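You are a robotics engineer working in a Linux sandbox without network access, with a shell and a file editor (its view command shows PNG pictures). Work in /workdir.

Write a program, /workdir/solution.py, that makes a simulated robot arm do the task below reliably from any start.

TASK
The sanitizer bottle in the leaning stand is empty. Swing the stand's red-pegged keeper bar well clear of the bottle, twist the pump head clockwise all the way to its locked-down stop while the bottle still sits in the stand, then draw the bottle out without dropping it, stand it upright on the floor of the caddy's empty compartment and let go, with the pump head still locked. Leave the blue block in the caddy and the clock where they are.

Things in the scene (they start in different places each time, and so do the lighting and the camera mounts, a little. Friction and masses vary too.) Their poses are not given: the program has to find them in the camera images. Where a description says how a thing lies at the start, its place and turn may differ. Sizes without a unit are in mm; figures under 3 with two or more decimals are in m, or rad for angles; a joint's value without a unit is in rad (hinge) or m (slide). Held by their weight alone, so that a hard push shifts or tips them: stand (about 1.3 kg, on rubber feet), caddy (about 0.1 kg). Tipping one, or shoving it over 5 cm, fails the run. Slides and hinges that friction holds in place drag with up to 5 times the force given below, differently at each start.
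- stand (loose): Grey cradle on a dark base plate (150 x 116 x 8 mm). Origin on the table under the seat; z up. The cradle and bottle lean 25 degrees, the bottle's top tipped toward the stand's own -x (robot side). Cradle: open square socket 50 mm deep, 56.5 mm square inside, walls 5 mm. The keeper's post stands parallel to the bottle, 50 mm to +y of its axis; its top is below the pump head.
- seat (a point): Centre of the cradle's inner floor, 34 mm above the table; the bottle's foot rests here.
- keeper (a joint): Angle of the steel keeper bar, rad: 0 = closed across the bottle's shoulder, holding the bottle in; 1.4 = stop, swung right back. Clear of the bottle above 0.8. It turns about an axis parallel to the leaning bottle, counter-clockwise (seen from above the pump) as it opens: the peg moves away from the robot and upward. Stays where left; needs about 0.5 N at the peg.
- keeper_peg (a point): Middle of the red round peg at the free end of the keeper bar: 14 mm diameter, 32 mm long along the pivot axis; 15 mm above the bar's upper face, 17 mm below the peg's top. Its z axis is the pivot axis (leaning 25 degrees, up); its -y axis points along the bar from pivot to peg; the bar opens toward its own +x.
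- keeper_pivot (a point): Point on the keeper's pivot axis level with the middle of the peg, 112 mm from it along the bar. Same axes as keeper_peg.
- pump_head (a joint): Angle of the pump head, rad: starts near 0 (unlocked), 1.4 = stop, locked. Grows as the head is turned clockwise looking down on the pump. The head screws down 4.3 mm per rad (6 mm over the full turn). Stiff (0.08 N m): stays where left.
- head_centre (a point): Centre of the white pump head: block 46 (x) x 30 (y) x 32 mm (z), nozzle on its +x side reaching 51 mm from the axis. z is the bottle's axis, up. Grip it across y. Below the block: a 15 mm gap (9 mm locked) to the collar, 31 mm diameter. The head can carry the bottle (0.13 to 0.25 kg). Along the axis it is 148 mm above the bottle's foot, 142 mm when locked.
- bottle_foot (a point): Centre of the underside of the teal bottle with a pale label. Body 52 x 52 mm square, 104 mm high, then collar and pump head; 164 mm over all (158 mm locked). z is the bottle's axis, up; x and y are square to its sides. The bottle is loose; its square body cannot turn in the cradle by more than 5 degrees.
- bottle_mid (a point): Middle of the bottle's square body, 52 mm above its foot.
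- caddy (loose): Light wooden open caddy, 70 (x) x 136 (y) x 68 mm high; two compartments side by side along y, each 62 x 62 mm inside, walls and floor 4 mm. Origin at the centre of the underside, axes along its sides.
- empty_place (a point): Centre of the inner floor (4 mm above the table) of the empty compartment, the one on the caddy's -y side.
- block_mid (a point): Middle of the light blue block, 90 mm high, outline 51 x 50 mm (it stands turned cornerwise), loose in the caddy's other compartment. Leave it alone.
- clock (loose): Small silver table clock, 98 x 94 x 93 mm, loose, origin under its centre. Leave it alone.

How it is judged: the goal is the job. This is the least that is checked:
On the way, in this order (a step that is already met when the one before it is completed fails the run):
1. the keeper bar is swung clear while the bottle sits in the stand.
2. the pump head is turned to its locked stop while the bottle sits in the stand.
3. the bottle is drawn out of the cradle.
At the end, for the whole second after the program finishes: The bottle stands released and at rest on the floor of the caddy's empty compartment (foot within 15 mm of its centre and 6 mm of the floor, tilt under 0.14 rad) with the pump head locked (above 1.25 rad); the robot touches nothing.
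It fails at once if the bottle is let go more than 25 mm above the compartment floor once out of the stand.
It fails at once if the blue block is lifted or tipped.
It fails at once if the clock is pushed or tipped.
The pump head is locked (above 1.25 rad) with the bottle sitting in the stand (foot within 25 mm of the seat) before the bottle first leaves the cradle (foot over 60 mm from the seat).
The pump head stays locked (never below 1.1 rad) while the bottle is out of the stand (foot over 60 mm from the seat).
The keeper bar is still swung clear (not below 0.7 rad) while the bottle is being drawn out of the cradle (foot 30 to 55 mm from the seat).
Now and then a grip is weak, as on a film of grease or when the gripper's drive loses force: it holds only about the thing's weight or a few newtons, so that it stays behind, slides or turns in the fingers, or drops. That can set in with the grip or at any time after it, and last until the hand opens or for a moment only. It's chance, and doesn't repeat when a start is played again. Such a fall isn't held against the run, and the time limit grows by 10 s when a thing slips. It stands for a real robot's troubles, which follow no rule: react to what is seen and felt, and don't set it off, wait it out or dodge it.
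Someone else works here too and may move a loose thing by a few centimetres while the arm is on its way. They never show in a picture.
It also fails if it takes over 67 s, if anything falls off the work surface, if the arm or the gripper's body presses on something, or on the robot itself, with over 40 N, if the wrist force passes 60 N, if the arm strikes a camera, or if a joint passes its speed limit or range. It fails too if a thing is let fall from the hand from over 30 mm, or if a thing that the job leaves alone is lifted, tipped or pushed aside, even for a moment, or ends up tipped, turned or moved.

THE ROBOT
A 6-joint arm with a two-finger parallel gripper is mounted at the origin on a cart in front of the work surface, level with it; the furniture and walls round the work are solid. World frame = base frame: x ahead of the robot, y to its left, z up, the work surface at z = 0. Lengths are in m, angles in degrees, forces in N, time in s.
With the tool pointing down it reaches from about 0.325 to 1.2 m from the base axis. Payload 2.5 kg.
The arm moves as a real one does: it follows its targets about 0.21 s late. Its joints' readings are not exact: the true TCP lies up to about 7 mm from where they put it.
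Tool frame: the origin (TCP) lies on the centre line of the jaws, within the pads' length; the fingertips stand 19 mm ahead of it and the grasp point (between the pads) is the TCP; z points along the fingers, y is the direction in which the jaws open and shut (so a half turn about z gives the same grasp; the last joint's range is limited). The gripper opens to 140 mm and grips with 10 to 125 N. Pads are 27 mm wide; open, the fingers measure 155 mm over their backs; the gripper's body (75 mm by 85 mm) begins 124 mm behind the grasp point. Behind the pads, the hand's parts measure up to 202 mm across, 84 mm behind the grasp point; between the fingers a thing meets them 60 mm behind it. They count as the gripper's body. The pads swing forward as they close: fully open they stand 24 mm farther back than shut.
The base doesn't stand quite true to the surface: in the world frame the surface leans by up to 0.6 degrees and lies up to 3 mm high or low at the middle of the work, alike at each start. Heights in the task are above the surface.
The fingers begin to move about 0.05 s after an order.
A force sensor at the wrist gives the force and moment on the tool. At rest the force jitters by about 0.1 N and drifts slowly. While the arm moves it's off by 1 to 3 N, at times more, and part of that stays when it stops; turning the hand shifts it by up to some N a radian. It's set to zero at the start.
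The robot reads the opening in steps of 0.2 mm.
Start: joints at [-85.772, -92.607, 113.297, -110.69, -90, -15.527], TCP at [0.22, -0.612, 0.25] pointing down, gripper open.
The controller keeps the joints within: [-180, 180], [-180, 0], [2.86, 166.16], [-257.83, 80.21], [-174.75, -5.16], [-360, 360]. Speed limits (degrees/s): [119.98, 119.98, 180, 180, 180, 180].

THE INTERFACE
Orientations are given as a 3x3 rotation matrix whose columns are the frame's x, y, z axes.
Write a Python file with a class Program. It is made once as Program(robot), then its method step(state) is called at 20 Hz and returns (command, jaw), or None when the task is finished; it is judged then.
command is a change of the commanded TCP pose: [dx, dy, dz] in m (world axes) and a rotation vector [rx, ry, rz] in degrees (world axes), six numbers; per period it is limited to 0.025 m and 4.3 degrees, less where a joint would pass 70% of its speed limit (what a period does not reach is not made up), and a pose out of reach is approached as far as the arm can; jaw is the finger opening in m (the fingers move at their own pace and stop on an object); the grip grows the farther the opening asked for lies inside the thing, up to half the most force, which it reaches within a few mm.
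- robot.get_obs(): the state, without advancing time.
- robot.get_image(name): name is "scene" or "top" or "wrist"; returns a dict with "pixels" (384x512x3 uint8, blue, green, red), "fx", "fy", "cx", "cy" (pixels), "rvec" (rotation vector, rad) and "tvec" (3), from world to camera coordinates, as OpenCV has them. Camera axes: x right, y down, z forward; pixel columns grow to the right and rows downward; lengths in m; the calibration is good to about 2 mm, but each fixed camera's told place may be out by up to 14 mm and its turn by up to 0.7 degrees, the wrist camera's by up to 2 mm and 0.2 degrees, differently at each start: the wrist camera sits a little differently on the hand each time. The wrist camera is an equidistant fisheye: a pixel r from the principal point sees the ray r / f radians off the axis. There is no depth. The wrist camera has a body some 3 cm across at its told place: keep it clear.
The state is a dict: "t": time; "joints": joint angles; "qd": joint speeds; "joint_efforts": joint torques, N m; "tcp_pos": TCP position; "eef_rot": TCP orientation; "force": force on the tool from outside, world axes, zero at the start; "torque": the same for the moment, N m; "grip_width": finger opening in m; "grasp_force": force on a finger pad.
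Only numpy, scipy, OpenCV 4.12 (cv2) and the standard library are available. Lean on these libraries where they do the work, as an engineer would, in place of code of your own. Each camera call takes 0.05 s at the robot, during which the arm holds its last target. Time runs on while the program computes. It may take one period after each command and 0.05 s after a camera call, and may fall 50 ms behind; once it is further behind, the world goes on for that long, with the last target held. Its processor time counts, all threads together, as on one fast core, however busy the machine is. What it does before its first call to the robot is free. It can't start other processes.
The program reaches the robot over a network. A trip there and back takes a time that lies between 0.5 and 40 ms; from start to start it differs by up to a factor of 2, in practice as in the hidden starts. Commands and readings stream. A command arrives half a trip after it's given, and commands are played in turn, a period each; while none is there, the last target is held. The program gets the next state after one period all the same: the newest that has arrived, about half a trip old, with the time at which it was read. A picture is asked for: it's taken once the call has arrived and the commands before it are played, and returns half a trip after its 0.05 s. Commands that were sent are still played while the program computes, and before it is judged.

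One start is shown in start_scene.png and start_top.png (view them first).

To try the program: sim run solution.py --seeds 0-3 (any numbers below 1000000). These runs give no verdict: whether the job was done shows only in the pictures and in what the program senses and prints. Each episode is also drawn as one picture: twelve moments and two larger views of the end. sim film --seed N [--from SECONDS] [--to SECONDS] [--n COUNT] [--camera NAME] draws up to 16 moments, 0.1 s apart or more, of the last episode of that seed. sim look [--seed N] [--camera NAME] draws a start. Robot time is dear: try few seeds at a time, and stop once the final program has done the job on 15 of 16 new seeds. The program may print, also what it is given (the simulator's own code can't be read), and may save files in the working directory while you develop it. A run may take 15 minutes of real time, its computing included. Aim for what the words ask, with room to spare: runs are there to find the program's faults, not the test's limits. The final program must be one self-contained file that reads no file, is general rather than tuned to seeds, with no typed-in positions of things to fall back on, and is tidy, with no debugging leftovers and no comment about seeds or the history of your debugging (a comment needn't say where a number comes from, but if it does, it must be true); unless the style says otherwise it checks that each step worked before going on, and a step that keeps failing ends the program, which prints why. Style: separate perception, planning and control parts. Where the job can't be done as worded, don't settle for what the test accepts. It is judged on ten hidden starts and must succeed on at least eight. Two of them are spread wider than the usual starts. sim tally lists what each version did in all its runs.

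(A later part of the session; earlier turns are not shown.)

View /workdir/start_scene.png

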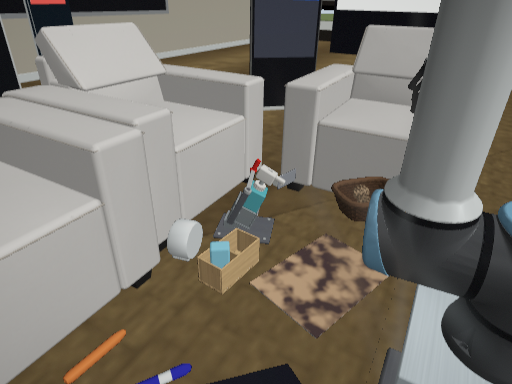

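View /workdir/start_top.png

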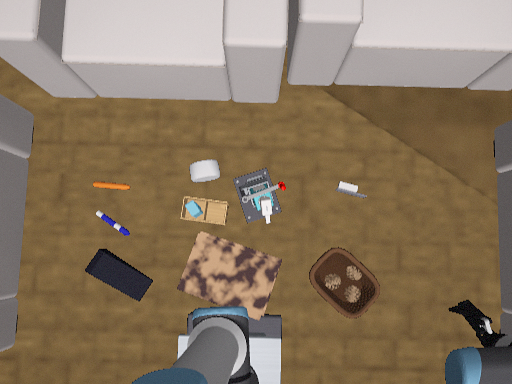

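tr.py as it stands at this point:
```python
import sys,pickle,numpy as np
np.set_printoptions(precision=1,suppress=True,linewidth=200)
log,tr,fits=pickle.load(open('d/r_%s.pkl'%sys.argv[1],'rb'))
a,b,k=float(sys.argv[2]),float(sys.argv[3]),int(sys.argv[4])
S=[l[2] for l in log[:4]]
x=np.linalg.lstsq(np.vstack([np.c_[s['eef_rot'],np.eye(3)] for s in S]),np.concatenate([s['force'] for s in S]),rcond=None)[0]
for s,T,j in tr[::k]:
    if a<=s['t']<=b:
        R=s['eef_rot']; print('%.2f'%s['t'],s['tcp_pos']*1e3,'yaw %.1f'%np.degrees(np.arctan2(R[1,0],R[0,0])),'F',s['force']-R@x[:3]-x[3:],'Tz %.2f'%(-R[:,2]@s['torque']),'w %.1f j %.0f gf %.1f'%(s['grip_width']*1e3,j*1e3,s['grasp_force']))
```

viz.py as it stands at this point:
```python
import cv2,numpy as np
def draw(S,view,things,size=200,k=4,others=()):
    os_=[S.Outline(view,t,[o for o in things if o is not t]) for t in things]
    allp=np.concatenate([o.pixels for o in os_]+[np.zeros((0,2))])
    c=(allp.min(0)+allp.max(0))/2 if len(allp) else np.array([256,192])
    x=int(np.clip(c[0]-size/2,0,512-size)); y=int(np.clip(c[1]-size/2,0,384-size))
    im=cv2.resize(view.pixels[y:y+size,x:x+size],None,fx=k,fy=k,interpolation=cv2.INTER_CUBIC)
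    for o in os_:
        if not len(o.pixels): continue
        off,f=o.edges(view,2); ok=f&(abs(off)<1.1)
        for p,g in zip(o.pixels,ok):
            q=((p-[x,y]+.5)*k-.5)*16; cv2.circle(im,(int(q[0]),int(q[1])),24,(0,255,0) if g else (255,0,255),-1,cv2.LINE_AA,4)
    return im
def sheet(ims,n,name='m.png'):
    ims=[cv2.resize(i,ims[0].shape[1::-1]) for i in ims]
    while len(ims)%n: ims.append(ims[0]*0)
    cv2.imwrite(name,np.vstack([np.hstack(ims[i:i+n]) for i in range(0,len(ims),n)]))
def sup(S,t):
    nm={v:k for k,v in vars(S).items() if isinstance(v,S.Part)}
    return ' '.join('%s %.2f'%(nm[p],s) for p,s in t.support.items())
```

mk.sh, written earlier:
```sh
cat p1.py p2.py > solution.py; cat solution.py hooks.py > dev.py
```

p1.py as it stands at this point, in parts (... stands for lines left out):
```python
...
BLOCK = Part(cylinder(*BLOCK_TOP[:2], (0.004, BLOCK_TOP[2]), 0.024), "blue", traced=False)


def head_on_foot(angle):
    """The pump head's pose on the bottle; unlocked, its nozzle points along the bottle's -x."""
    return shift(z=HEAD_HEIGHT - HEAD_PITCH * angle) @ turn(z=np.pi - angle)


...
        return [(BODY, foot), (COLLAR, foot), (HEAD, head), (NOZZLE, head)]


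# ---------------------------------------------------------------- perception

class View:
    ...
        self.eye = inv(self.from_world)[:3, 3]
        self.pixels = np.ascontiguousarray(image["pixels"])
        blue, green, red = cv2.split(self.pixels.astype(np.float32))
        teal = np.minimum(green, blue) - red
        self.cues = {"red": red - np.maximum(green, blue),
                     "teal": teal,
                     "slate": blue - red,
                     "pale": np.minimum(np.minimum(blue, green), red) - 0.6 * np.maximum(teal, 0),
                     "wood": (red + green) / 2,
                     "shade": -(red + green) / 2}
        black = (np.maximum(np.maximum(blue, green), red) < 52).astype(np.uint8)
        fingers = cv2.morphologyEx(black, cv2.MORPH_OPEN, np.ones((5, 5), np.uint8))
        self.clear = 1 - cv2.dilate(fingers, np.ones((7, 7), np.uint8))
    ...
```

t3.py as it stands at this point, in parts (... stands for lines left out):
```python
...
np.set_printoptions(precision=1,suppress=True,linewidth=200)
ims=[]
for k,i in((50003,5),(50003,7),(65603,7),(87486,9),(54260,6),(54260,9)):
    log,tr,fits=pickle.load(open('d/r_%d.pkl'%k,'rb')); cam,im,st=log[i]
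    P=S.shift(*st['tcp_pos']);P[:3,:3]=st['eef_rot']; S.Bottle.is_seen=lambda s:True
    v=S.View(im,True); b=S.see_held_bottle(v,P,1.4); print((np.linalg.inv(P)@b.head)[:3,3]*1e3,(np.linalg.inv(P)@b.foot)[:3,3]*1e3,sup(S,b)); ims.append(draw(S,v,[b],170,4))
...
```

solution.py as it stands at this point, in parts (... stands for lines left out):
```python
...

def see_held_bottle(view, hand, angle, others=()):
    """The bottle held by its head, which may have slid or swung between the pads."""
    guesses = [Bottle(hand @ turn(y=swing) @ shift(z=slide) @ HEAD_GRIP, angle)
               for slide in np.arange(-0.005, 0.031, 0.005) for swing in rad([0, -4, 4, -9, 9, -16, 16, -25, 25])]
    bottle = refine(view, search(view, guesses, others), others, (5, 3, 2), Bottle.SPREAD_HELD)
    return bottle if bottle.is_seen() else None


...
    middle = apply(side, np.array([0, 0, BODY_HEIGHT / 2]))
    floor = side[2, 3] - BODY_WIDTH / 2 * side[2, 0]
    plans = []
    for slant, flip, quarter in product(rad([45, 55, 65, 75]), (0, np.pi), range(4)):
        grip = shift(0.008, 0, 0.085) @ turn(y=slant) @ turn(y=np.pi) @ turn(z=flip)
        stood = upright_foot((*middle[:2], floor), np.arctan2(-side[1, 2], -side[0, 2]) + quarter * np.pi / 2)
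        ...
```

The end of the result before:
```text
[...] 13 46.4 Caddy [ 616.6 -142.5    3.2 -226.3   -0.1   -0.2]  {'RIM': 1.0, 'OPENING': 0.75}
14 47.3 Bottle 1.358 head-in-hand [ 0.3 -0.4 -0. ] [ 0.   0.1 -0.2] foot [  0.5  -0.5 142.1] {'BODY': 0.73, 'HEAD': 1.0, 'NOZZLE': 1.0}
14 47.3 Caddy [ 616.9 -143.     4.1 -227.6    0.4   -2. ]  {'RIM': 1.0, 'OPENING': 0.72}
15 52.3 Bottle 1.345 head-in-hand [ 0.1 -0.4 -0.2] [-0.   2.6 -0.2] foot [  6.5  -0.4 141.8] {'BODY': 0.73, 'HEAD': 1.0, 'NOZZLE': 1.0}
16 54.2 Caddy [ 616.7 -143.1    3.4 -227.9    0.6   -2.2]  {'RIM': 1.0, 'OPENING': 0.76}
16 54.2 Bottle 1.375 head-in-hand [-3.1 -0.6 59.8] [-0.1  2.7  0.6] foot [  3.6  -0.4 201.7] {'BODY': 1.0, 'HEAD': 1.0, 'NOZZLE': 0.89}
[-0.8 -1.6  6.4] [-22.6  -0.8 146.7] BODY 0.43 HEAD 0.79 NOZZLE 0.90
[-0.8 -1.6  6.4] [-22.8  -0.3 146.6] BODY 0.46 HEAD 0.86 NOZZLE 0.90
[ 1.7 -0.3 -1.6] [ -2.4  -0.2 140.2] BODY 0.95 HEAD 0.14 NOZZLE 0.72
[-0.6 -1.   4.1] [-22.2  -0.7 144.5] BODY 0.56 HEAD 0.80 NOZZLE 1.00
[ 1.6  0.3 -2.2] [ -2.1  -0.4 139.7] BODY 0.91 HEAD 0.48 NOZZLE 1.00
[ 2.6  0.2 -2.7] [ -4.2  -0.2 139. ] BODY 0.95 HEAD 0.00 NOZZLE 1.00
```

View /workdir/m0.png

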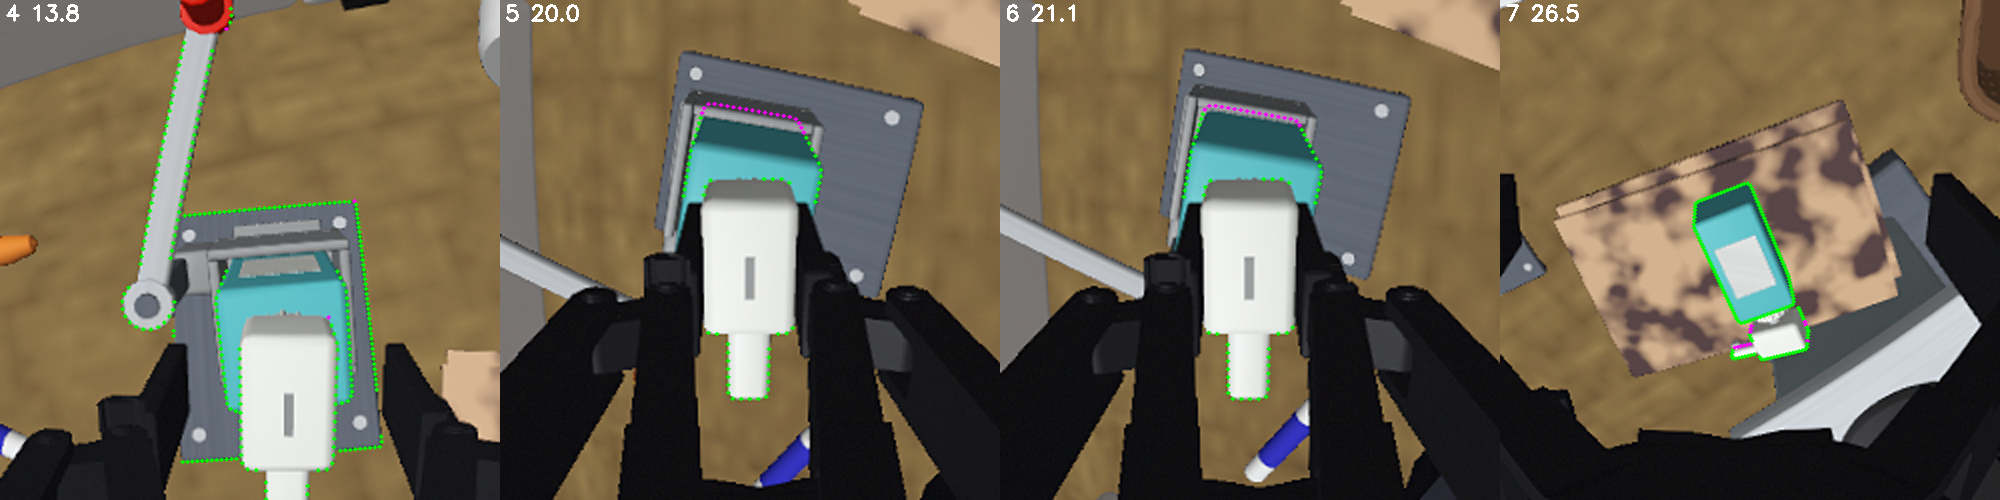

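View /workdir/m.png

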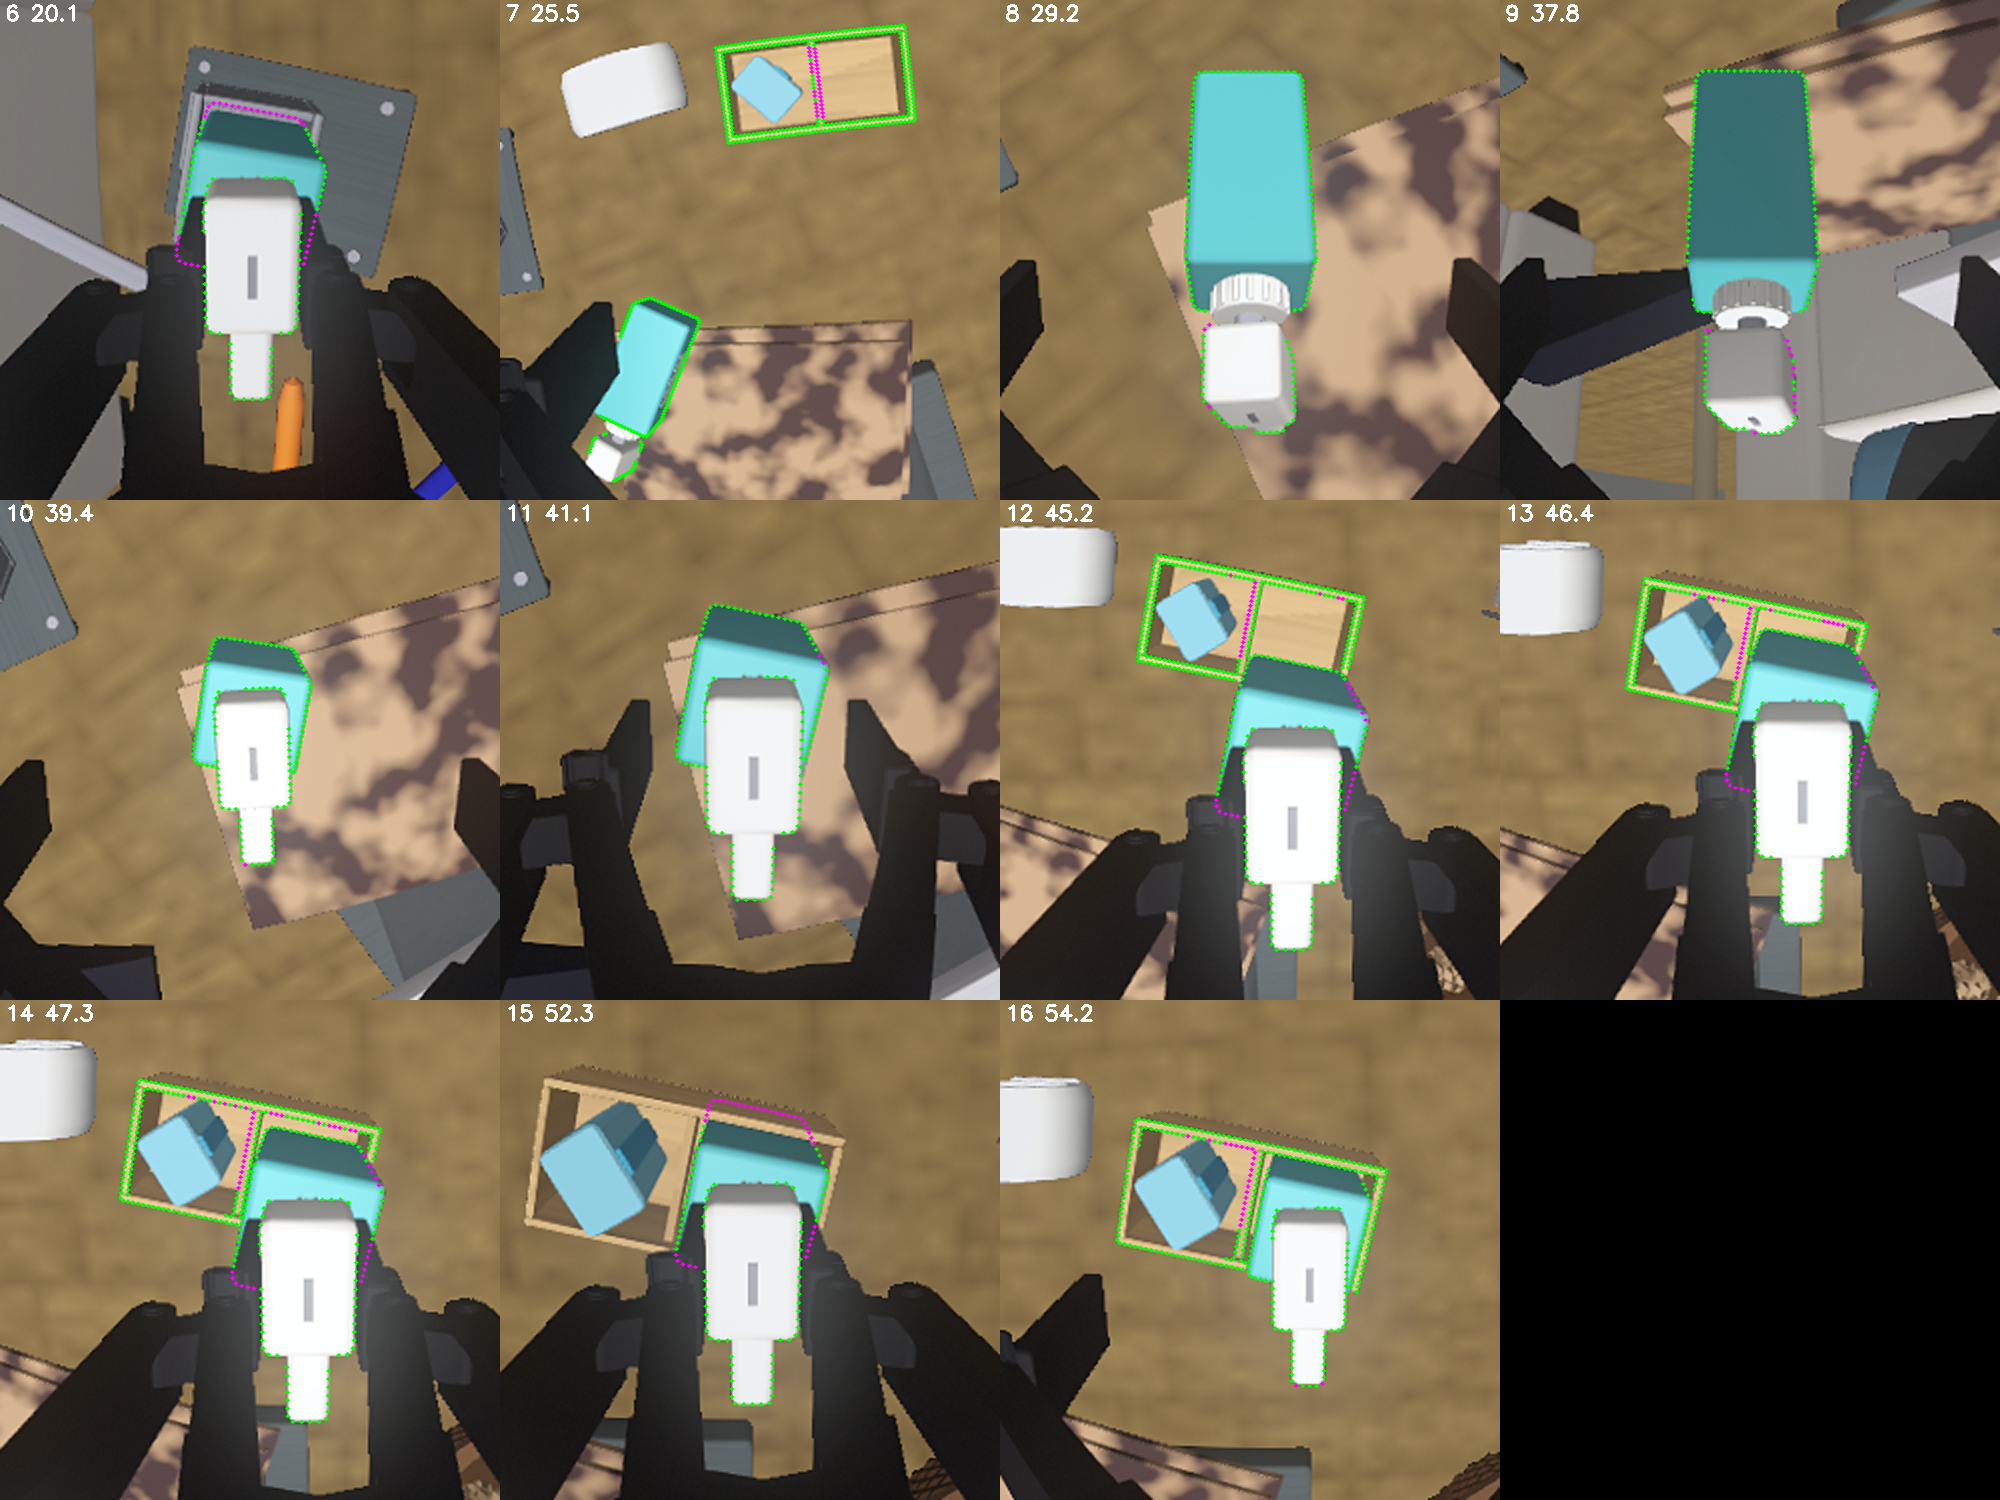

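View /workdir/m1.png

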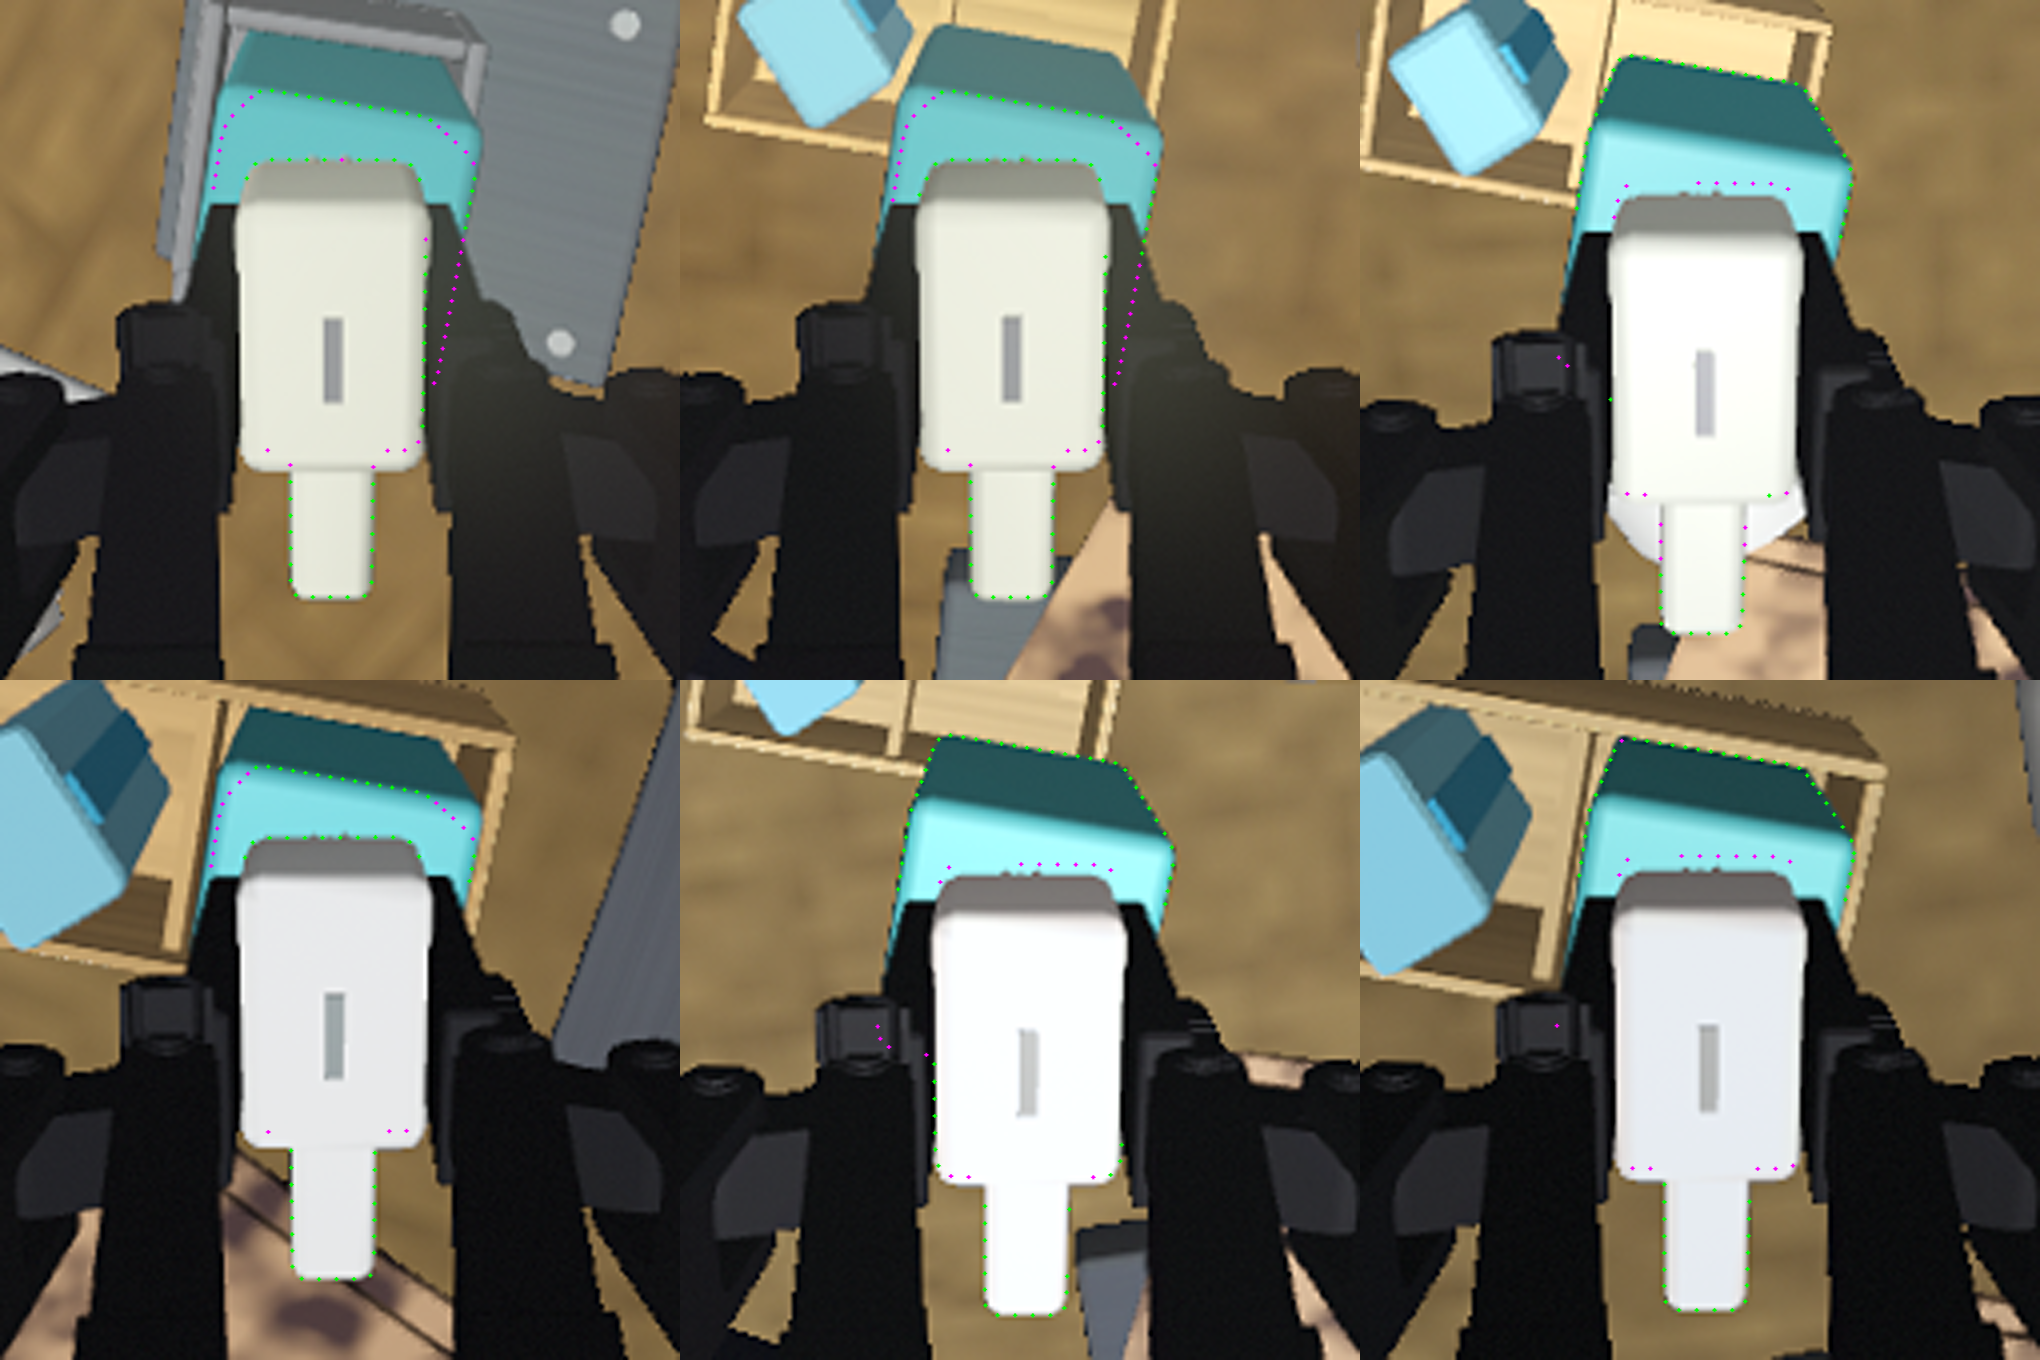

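```bash
cd /workdir; cat > ed.py <<'E'
def edit(f,*prs):
    s=open(f).read()
    for a,b in prs:
        assert s.count(a)==1,a
        s=s.replace(a,b)
    open(f,'w').write(s)
E
python3 - <<'E'
from ed import edit
edit('p1.py',("        teal = np.minimum(green, blue) - red\n","        brightest = np.maximum(np.maximum(blue, green), red)\n        teal = 250 * (np.minimum(green, blue) - red) / (brightest + 50)\n"),
("- 0.6 * np.maximum(teal, 0)","- np.maximum(teal, 0)"),
("(np.maximum(np.maximum(blue, green), red) < 52)","(brightest < 52)"),
('''

def head_on_foot''','''FINGER_TIP = Part(box(plus_minus(0.0135), (0.016, 0.025), (-0.03, 0.019)), "black", traced=False)
FINGER_ROOT = Part(box(plus_minus(0.018), (0.017, 0.06), (-0.12, -0.03)), "black", traced=False)


def head_on_foot'''),
('''# ---------------------------------------------------------------- perception''','''class Fingers:
    """The fingers shut on the pump head, which hide part of the picture."""

    def __init__(self, hand):
        self.hand = hand

    def parts(self):
        return [(part, self.hand @ turn(z=side)) for part in (FINGER_TIP, FINGER_ROOT) for side in (0, np.pi)]


# ---------------------------------------------------------------- perception'''))
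edit('p2.py',('''    guesses = [Bottle(hand @ turn(y=swing) @ shift(z=slide) @ HEAD_GRIP, angle)
               for slide in np.arange(-0.005, 0.031, 0.005) for swing in rad([0, -4, 4, -9, 9, -16, 16, -25, 25])]
    bottle = refine(view, search(view, guesses, others), others, (5, 3, 2), Bottle.SPREAD_HELD)
''','''    others = [*others, Fingers(hand)]
    bottle = refine(view, Bottle(hand @ HEAD_GRIP, angle), others, (5, 3, 2), Bottle.SPREAD_HELD)
    if not (bottle.shows(BODY, share=0.85) and bottle.shows(HEAD, NOZZLE, share=0.7)):
        guesses = [Bottle(hand @ turn(y=swing) @ shift(z=slide) @ HEAD_GRIP, angle)
                   for slide in np.arange(-0.004, 0.033, 0.004) for swing in rad(np.arange(-24, 25, 3))]
        slipped = refine(view, search(view, guesses, others), others, (5, 3, 2), Bottle.SPREAD_HELD)
        bottle = max(bottle, slipped, key=lambda b: b.support[BODY] + sum(b.support.values()))
'''),("    if guesses: pass" if 0 else "- 0.28]","- 0.24]"),("rad([45, 55, 65, 75])","rad([45, 55, 65, 73, 80])"))
E
sh mk.sh; python3 tr.py 48315 29 37 2 | awk 'NR%2==0'
cat > cal2.py <<'E'
import solution as S,pickle,glob,numpy as np
from solution import *
from viz import *
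np.set_printoptions(precision=1,suppress=True,linewidth=200)
D=dict(br=4,her=3,nw=7,n0=8,n1=13,t0=8,t1=13,nr=2,nl=51,hz=148)
def setd(d):
    d={k:v/1e3 for k,v in d.items()}; globals().update(d)
    BODY.points=box((-.026,.026),(-.026,.026),(0,.104),br); HEAD.points=box((-.023,.023),(-.015,.015),(-.016,.016),her)
    NOZZLE.points=np.r_[box((.02,.02+2*nr),(-nw,nw),(n0,n1),nr),box((nl-2*nr,nl),(-nw,nw),(t0,t1),nr)]; S.HEAD_HEIGHT=hz
V=[]
for k,ids in((48315,(1,2,3,4,7,8,9,10,11,12)),(45189,(2,4,7)),(50003,(1,2,3,7)),(50927,(1,3,6)),(54260,(1,3,6)),(65603,(1,3,6)),(87486,(1,3,6))):
    log,tr,fits=pickle.load(open('d/r_%d.pkl'%k,'rb'))
    for i in ids:
        f=[x for x in fits if x[0]==i and x[1]=='Bottle'][-1]; st=log[i][2]
        o=[Stand(x[2]) for x in fits if x[0]==i and x[1]=='Stand'][-1:]
        P=S.shift(*st['tcp_pos']);P[:3,:3]=st['eef_rot']; b=Bottle(f[3],0).with_values(f[2])
        if st['grasp_force']>30: o=[Fingers(P)]; b=Bottle(P@HEAD_GRIP,1.4)
        V.append((View(log[i][1],True),Bottle(b.head,b.angle),o,P))
def cost(show=False):
    c=0; ims=[]
    for v,b,o,P in V:
        t=refine(v,b,o,(5,3,2)); ol=Outline(v,t,o,spacing=.001); off,f=ol.edges(v,3); c+=np.mean(np.log1p((np.where(f,off,1.5)/.5)**2))
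        if show: print((inv(P)@t.head)[:3,3]*1e3,(inv(P)@t.foot)[:3,3]*1e3,round(t.angle,3),sup(S,t)); ims.append(draw(S,v,[t],200,2))
    if show: sheet(ims,6)
    return c/len(V)
setd(D);best=cost(); print(best)
for st in (2,1,.5):
  for k in D:
    if k=='hz': continue
    for sg in (1,-1):
        imp=False
        while 1:
            d=dict(D); d[k]+=sg*st
            if d[k]<=0 and k in('nr','br','her'): break
            if min(d['n1']-d['n0'],d['t1']-d['t0'])<2*d['nr']: break
            setd(d); c=cost()
            if c<best-5e-4: best=c;D=d;imp=True
            else: break
        if imp: break
  print(best,D)
setd(D); cost(True)
E
OMP_NUM_THREADS=1 python3 cal2.py
```

View /workdir/m.png

```text
29.18 [404.1 120.4 105.6] yaw -38.4 F [-0.1  0.2  0. ] Tz -0.00 w 140.0 j 85 gf 0.0
29.44 [404.4 120.  104.6] yaw -38.4 F [0.1 0.4 0.1] Tz 0.00 w 109.4 j 85 gf 0.0
29.64 [406.9 115.6  98.4] yaw -38.3 F [ 0.1 -0.1 -0.3] Tz -0.02 w 85.1 j 85 gf 0.0
29.84 [409.2 111.3  92.2] yaw -38.2 F [-0.2 -0.4  0.3] Tz -0.01 w 85.1 j 85 gf 0.0
30.04 [411.5 108.4  86.9] yaw -38.1 F [-0.4 -0.2  0.5] Tz -0.01 w 85.1 j 85 gf 0.0
30.24 [415.5 103.5  77.3] yaw -38.1 F [0.1 0.2 0.1] Tz -0.01 w 85.1 j 85 gf 0.0
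30.44 [420.1  97.8  66.2] yaw -38.1 F [ 0.1 -0.2 -0.3] Tz -0.02 w 85.1 j 85 gf 0.0
30.64 [423.7  93.3  57.5] yaw -38.1 F [-0.   0.1 -0.4] Tz -0.02 w 85.1 j 85 gf 0.0
30.84 [425.   91.6  54.2] yaw -38.1 F [-0.2 -0.   0.2] Tz -0.01 w 85.1 j 85 gf 0.0
31.04 [425.3  91.3  53.7] yaw -38.1 F [-0.3  0.  -0.2] Tz -0.02 w 66.9 j 40 gf 0.0
31.24 [425.5  91.3  53.8] yaw -38.1 F [-0.5 -0.2  2.5] Tz -0.02 w 50.5 j 40 gf 63.8
31.44 [425.1  91.3  54.7] yaw -38.1 F [-0.5 -0.  -3.3] Tz -0.01 w 50.5 j 40 gf 63.6
31.64 [425.1  91.3  68.4] yaw -38.1 F [-0.9 -0.2 -3.1] Tz -0.02 w 50.5 j 40 gf 63.6
31.84 [425.8  91.4 100.1] yaw -38.1 F [ 0.2 -0.1 -2.4] Tz -0.03 w 50.5 j 40 gf 63.6
32.04 [426.1  91.5 138.3] yaw -38.1 F [ 0.1  0.1 -2.3] Tz -0.02 w 50.5 j 40 gf 63.6
32.24 [426.2  91.5 177.5] yaw -38.1 F [-0.1 -0.  -2.6] Tz -0.01 w 50.5 j 40 gf 63.6
32.44 [426.2  91.5 216.7] yaw -38.1 F [-1.   0.7 -2.1] Tz -0.01 w 50.5 j 40 gf 63.6
32.64 [428.   89.7 236. ] yaw -38.8 F [-1.1  0.4 -1.6] Tz -0.01 w 50.5 j 40 gf 63.5
32.84 [431.6  85.7 235.7] yaw -39.9 F [-0.7  0.1 -1.7] Tz 0.00 w 50.5 j 40 gf 63.5
33.04 [435.6  82.  232.3] yaw -41.0 F [-0.2 -0.4 -1.8] Tz 0.02 w 50.5 j 40 gf 63.5
33.24 [439.7  78.5 228.7] yaw -41.8 F [-0.1 -0.2 -1.7] Tz 0.02 w 50.5 j 40 gf 63.5
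33.44 [444.   74.8 225.1] yaw -42.5 F [-0.  -0.6 -1.6] Tz 0.04 w 50.5 j 40 gf 63.5
33.64 [448.5  71.1 221.5] yaw -42.9 F [ 0.3 -0.6 -1.4] Tz 0.04 w 50.5 j 40 gf 63.5
33.84 [452.4  68.  205.5] yaw -43.2 F [ 1.4 -0.3 -2.1] Tz 0.04 w 50.5 j 40 gf 63.6
34.04 [453.1  67.6 170.9] yaw -43.2 F [ 0.  -0.2 -2.4] Tz 0.05 w 50.5 j 40 gf 63.6
34.24 [453.   67.7 135.3] yaw -43.2 F [ 0.  -0.4 -3. ] Tz 0.06 w 50.5 j 40 gf 63.6
34.44 [452.6  67.8 115. ] yaw -43.2 F [ 0.  -0.4 -3.5] Tz 0.06 w 50.5 j 40 gf 63.6
34.64 [452.7  67.8 110.2] yaw -43.2 F [ 0.  -0.3 -2.3] Tz 0.05 w 50.5 j 40 gf 63.6
34.84 [452.7  67.8 109.5] yaw -43.2 F [-0.2 -0.3 -2.2] Tz 0.06 w 50.5 j 40 gf 63.6
35.04 [452.8  67.8 108.9] yaw -43.2 F [ 0.2 -0.2 -1.9] Tz 0.04 w 50.5 j 40 gf 63.6
35.24 [452.7  67.8 107.1] yaw -43.2 F [ 0.  -0.4 -2.2] Tz 0.05 w 50.5 j 40 gf 63.6
35.44 [452.7  67.8 104.9] yaw -43.2 F [-0.1 -0.5 -2.1] Tz 0.06 w 50.5 j 40 gf 63.6
35.64 [452.7  67.8 102.5] yaw -43.2 F [-0.1 -0.2 -2.2] Tz 0.05 w 50.5 j 40 gf 63.6
35.84 [452.8  67.8 100.2] yaw -43.2 F [ 0.5 -0.7 13. ] Tz -0.17 w 50.5 j 40 gf 64.6
36.04 [453.   67.7 100.1] yaw -43.2 F [-1.5 -1.  18.1] Tz -0.36 w 50.5 j 40 gf 64.9
36.24 [452.8  67.8 100.1] yaw -43.2 F [ 0.2 -0.3  0.3] Tz 0.03 w 68.7 j 75 gf 0.0
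36.44 [452.8  67.8 100.2] yaw -43.2 F [ 0.  -0.   0.2] Tz 0.05 w 75.4 j 75 gf 0.0
36.64 [453.2  67.4 100.9] yaw -43.2 F [-0.3  0.1 -0. ] Tz 0.04 w 75.4 j 75 gf 0.0
36.84 [458.6  62.3 108.4] yaw -43.2 F [-0.3  0.2 -0.5] Tz 0.04 w 75.4 j 75 gf 0.0
0.3690524343512316
0.3422417688551487 {'br': 2, 'her': 3, 'nw': 7, 'n0': 8, 'n1': 13, 't0': 8, 't1': 13, 'nr': 2, 'nl': 51, 'hz': 148}
0.25969561910436884 {'br': 3, 'her': 3, 'nw': 7, 'n0': 9, 'n1': 13, 't0': 9, 't1': 13, 'nr': 2, 'nl': 50, 'hz': 148}
0.2514991665129733 {'br': 3, 'her': 3.5, 'nw': 7, 'n0': 9, 'n1': 13, 't0': 9, 't1': 13, 'nr': 2, 'nl': 50, 'hz': 148}
[-16.   27.1  45.1] [-23.6  19.1 191.9] 0.167 BODY 1.00 HEAD 1.00 NOZZLE 1.00
[-69.2  33.   59.4] [-63.7  26.5 206.2] 0.213 BODY 1.00 HEAD 1.00 NOZZLE 1.00
[ 0.5  3.1 57.7] [  0.2  -1.1 204.9] 0.175 BODY 1.00 HEAD 1.00 NOZZLE 1.00
[ 0.7  0.2 -1.1] [  1.1   0.3 146.1] 0.18 BODY 1.00 HEAD 1.00 NOZZLE 1.00
[-224.1 -180.5  281.9] [ -96.  -125.7  310.5] 1.357 BODY 1.00 HEAD 0.96 NOZZLE 0.00
[-45.5   2.4  29.4] [ 55.    2.3 129.9] 1.374 BODY 1.00 HEAD 1.00 NOZZLE 0.50
[-47.6  -0.3  28.6] [ 54.8  -0.8 127. ] 1.398 BODY 1.00 HEAD 0.68 NOZZLE 0.50
[-1.9 -0.  64.8] [ -0.4  -1.  206.9] 1.362 BODY 0.97 HEAD 1.00 NOZZLE 1.00
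[ 0.8  0.4 -1.5] [  0.7   0.1 140.6] 1.365 BODY 0.94 HEAD 1.00 NOZZLE 1.00
[ 0.8 -0.5 -1.6] [  0.3   0.2 140.5] 1.377 BODY 1.00 HEAD 1.00 NOZZLE 1.00
[-66.6  29.7  60.2] [-60.5  21.8 207.2] 0.137 BODY 1.00 HEAD 0.91 NOZZLE 0.79
[ 0.9  0.1 -0.8] [  1.7   0.  146.8] 0.088 BODY 1.00 HEAD 1.00 NOZZLE 1.00
[-248.2   56.8  308.4] [-116.8    2.7  308.9] 1.385 BODY 1.00 HEAD 0.79 NOZZLE 0.88
[-47.6  14.8  45.8] [-41.2   7.5 192.6] 0.211 BODY 1.00 HEAD 1.00 NOZZLE 0.95
[-66.2  30.2  58.9] [-60.8  22.7 205.7] 0.217 BODY 1.00 HEAD 0.91 NOZZLE 0.95
[-2.1  3.1 57.1] [ -0.8   0.3 204.2] 0.185 BODY 1.00 HEAD 1.00 NOZZLE 1.00
[-0.1 -2.1 -0.7] [ -2.8  -0.6 141.2] 1.397 BODY 1.00 HEAD 1.00 NOZZLE 0.94
[-68.4  34.9  49.8] [-65.9  27.3 197.4] 0.038 BODY 1.00 HEAD 1.00 NOZZLE 1.00
[ 0.3  0.6 -0.6] [  1.8   0.3 147.3] 0.007 BODY 1.00 HEAD 1.00 NOZZLE 1.00
[-0.2 -0.   0.2] [ -2.6   0.1 142.1] 1.416 BODY 1.00 HEAD 1.00 NOZZLE 1.00
[-64.3  15.4  46.7] [-59.9   7.1 193.6] 0.176 BODY 1.00 HEAD 0.93 NOZZLE 1.00
[-0.4  0.1 -1. ] [ -0.2  -0.  146.4] 0.14 BODY 1.00 HEAD 1.00 NOZZLE 1.00
[-0.9  0.2 -0.4] [ -2.5  -0.2 141.5] 1.425 BODY 1.00 HEAD 1.00 NOZZLE 1.00
[-80.6  21.4  57.2] [-75.4  13.5 204.6] 0.056 BODY 1.00 HEAD 1.00 NOZZLE 1.00
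[-0.6  0.6 -0.4] [  0.4   0.2 147.6] -0.001 BODY 1.00 HEAD 1.00 NOZZLE 1.00
[-1.  -0.5  0. ] [ -2.8  -0.1 142. ] 1.415 BODY 1.00 HEAD 1.00 NOZZLE 1.00
[-73.9  26.2  52. ] [-70.2  21.1 199.5] 0.076 BODY 1.00 HEAD 0.97 NOZZLE 1.00
[-0.2  0.5 -1.2] [ -0.    0.3 146.5] 0.053 BODY 1.00 HEAD 1.00 NOZZLE 1.00
[-0.4 -0.9 -1.1] [ -2.3  -0.5 140.8] 1.409 BODY 1.00 HEAD 1.00 NOZZLE 1.00
```

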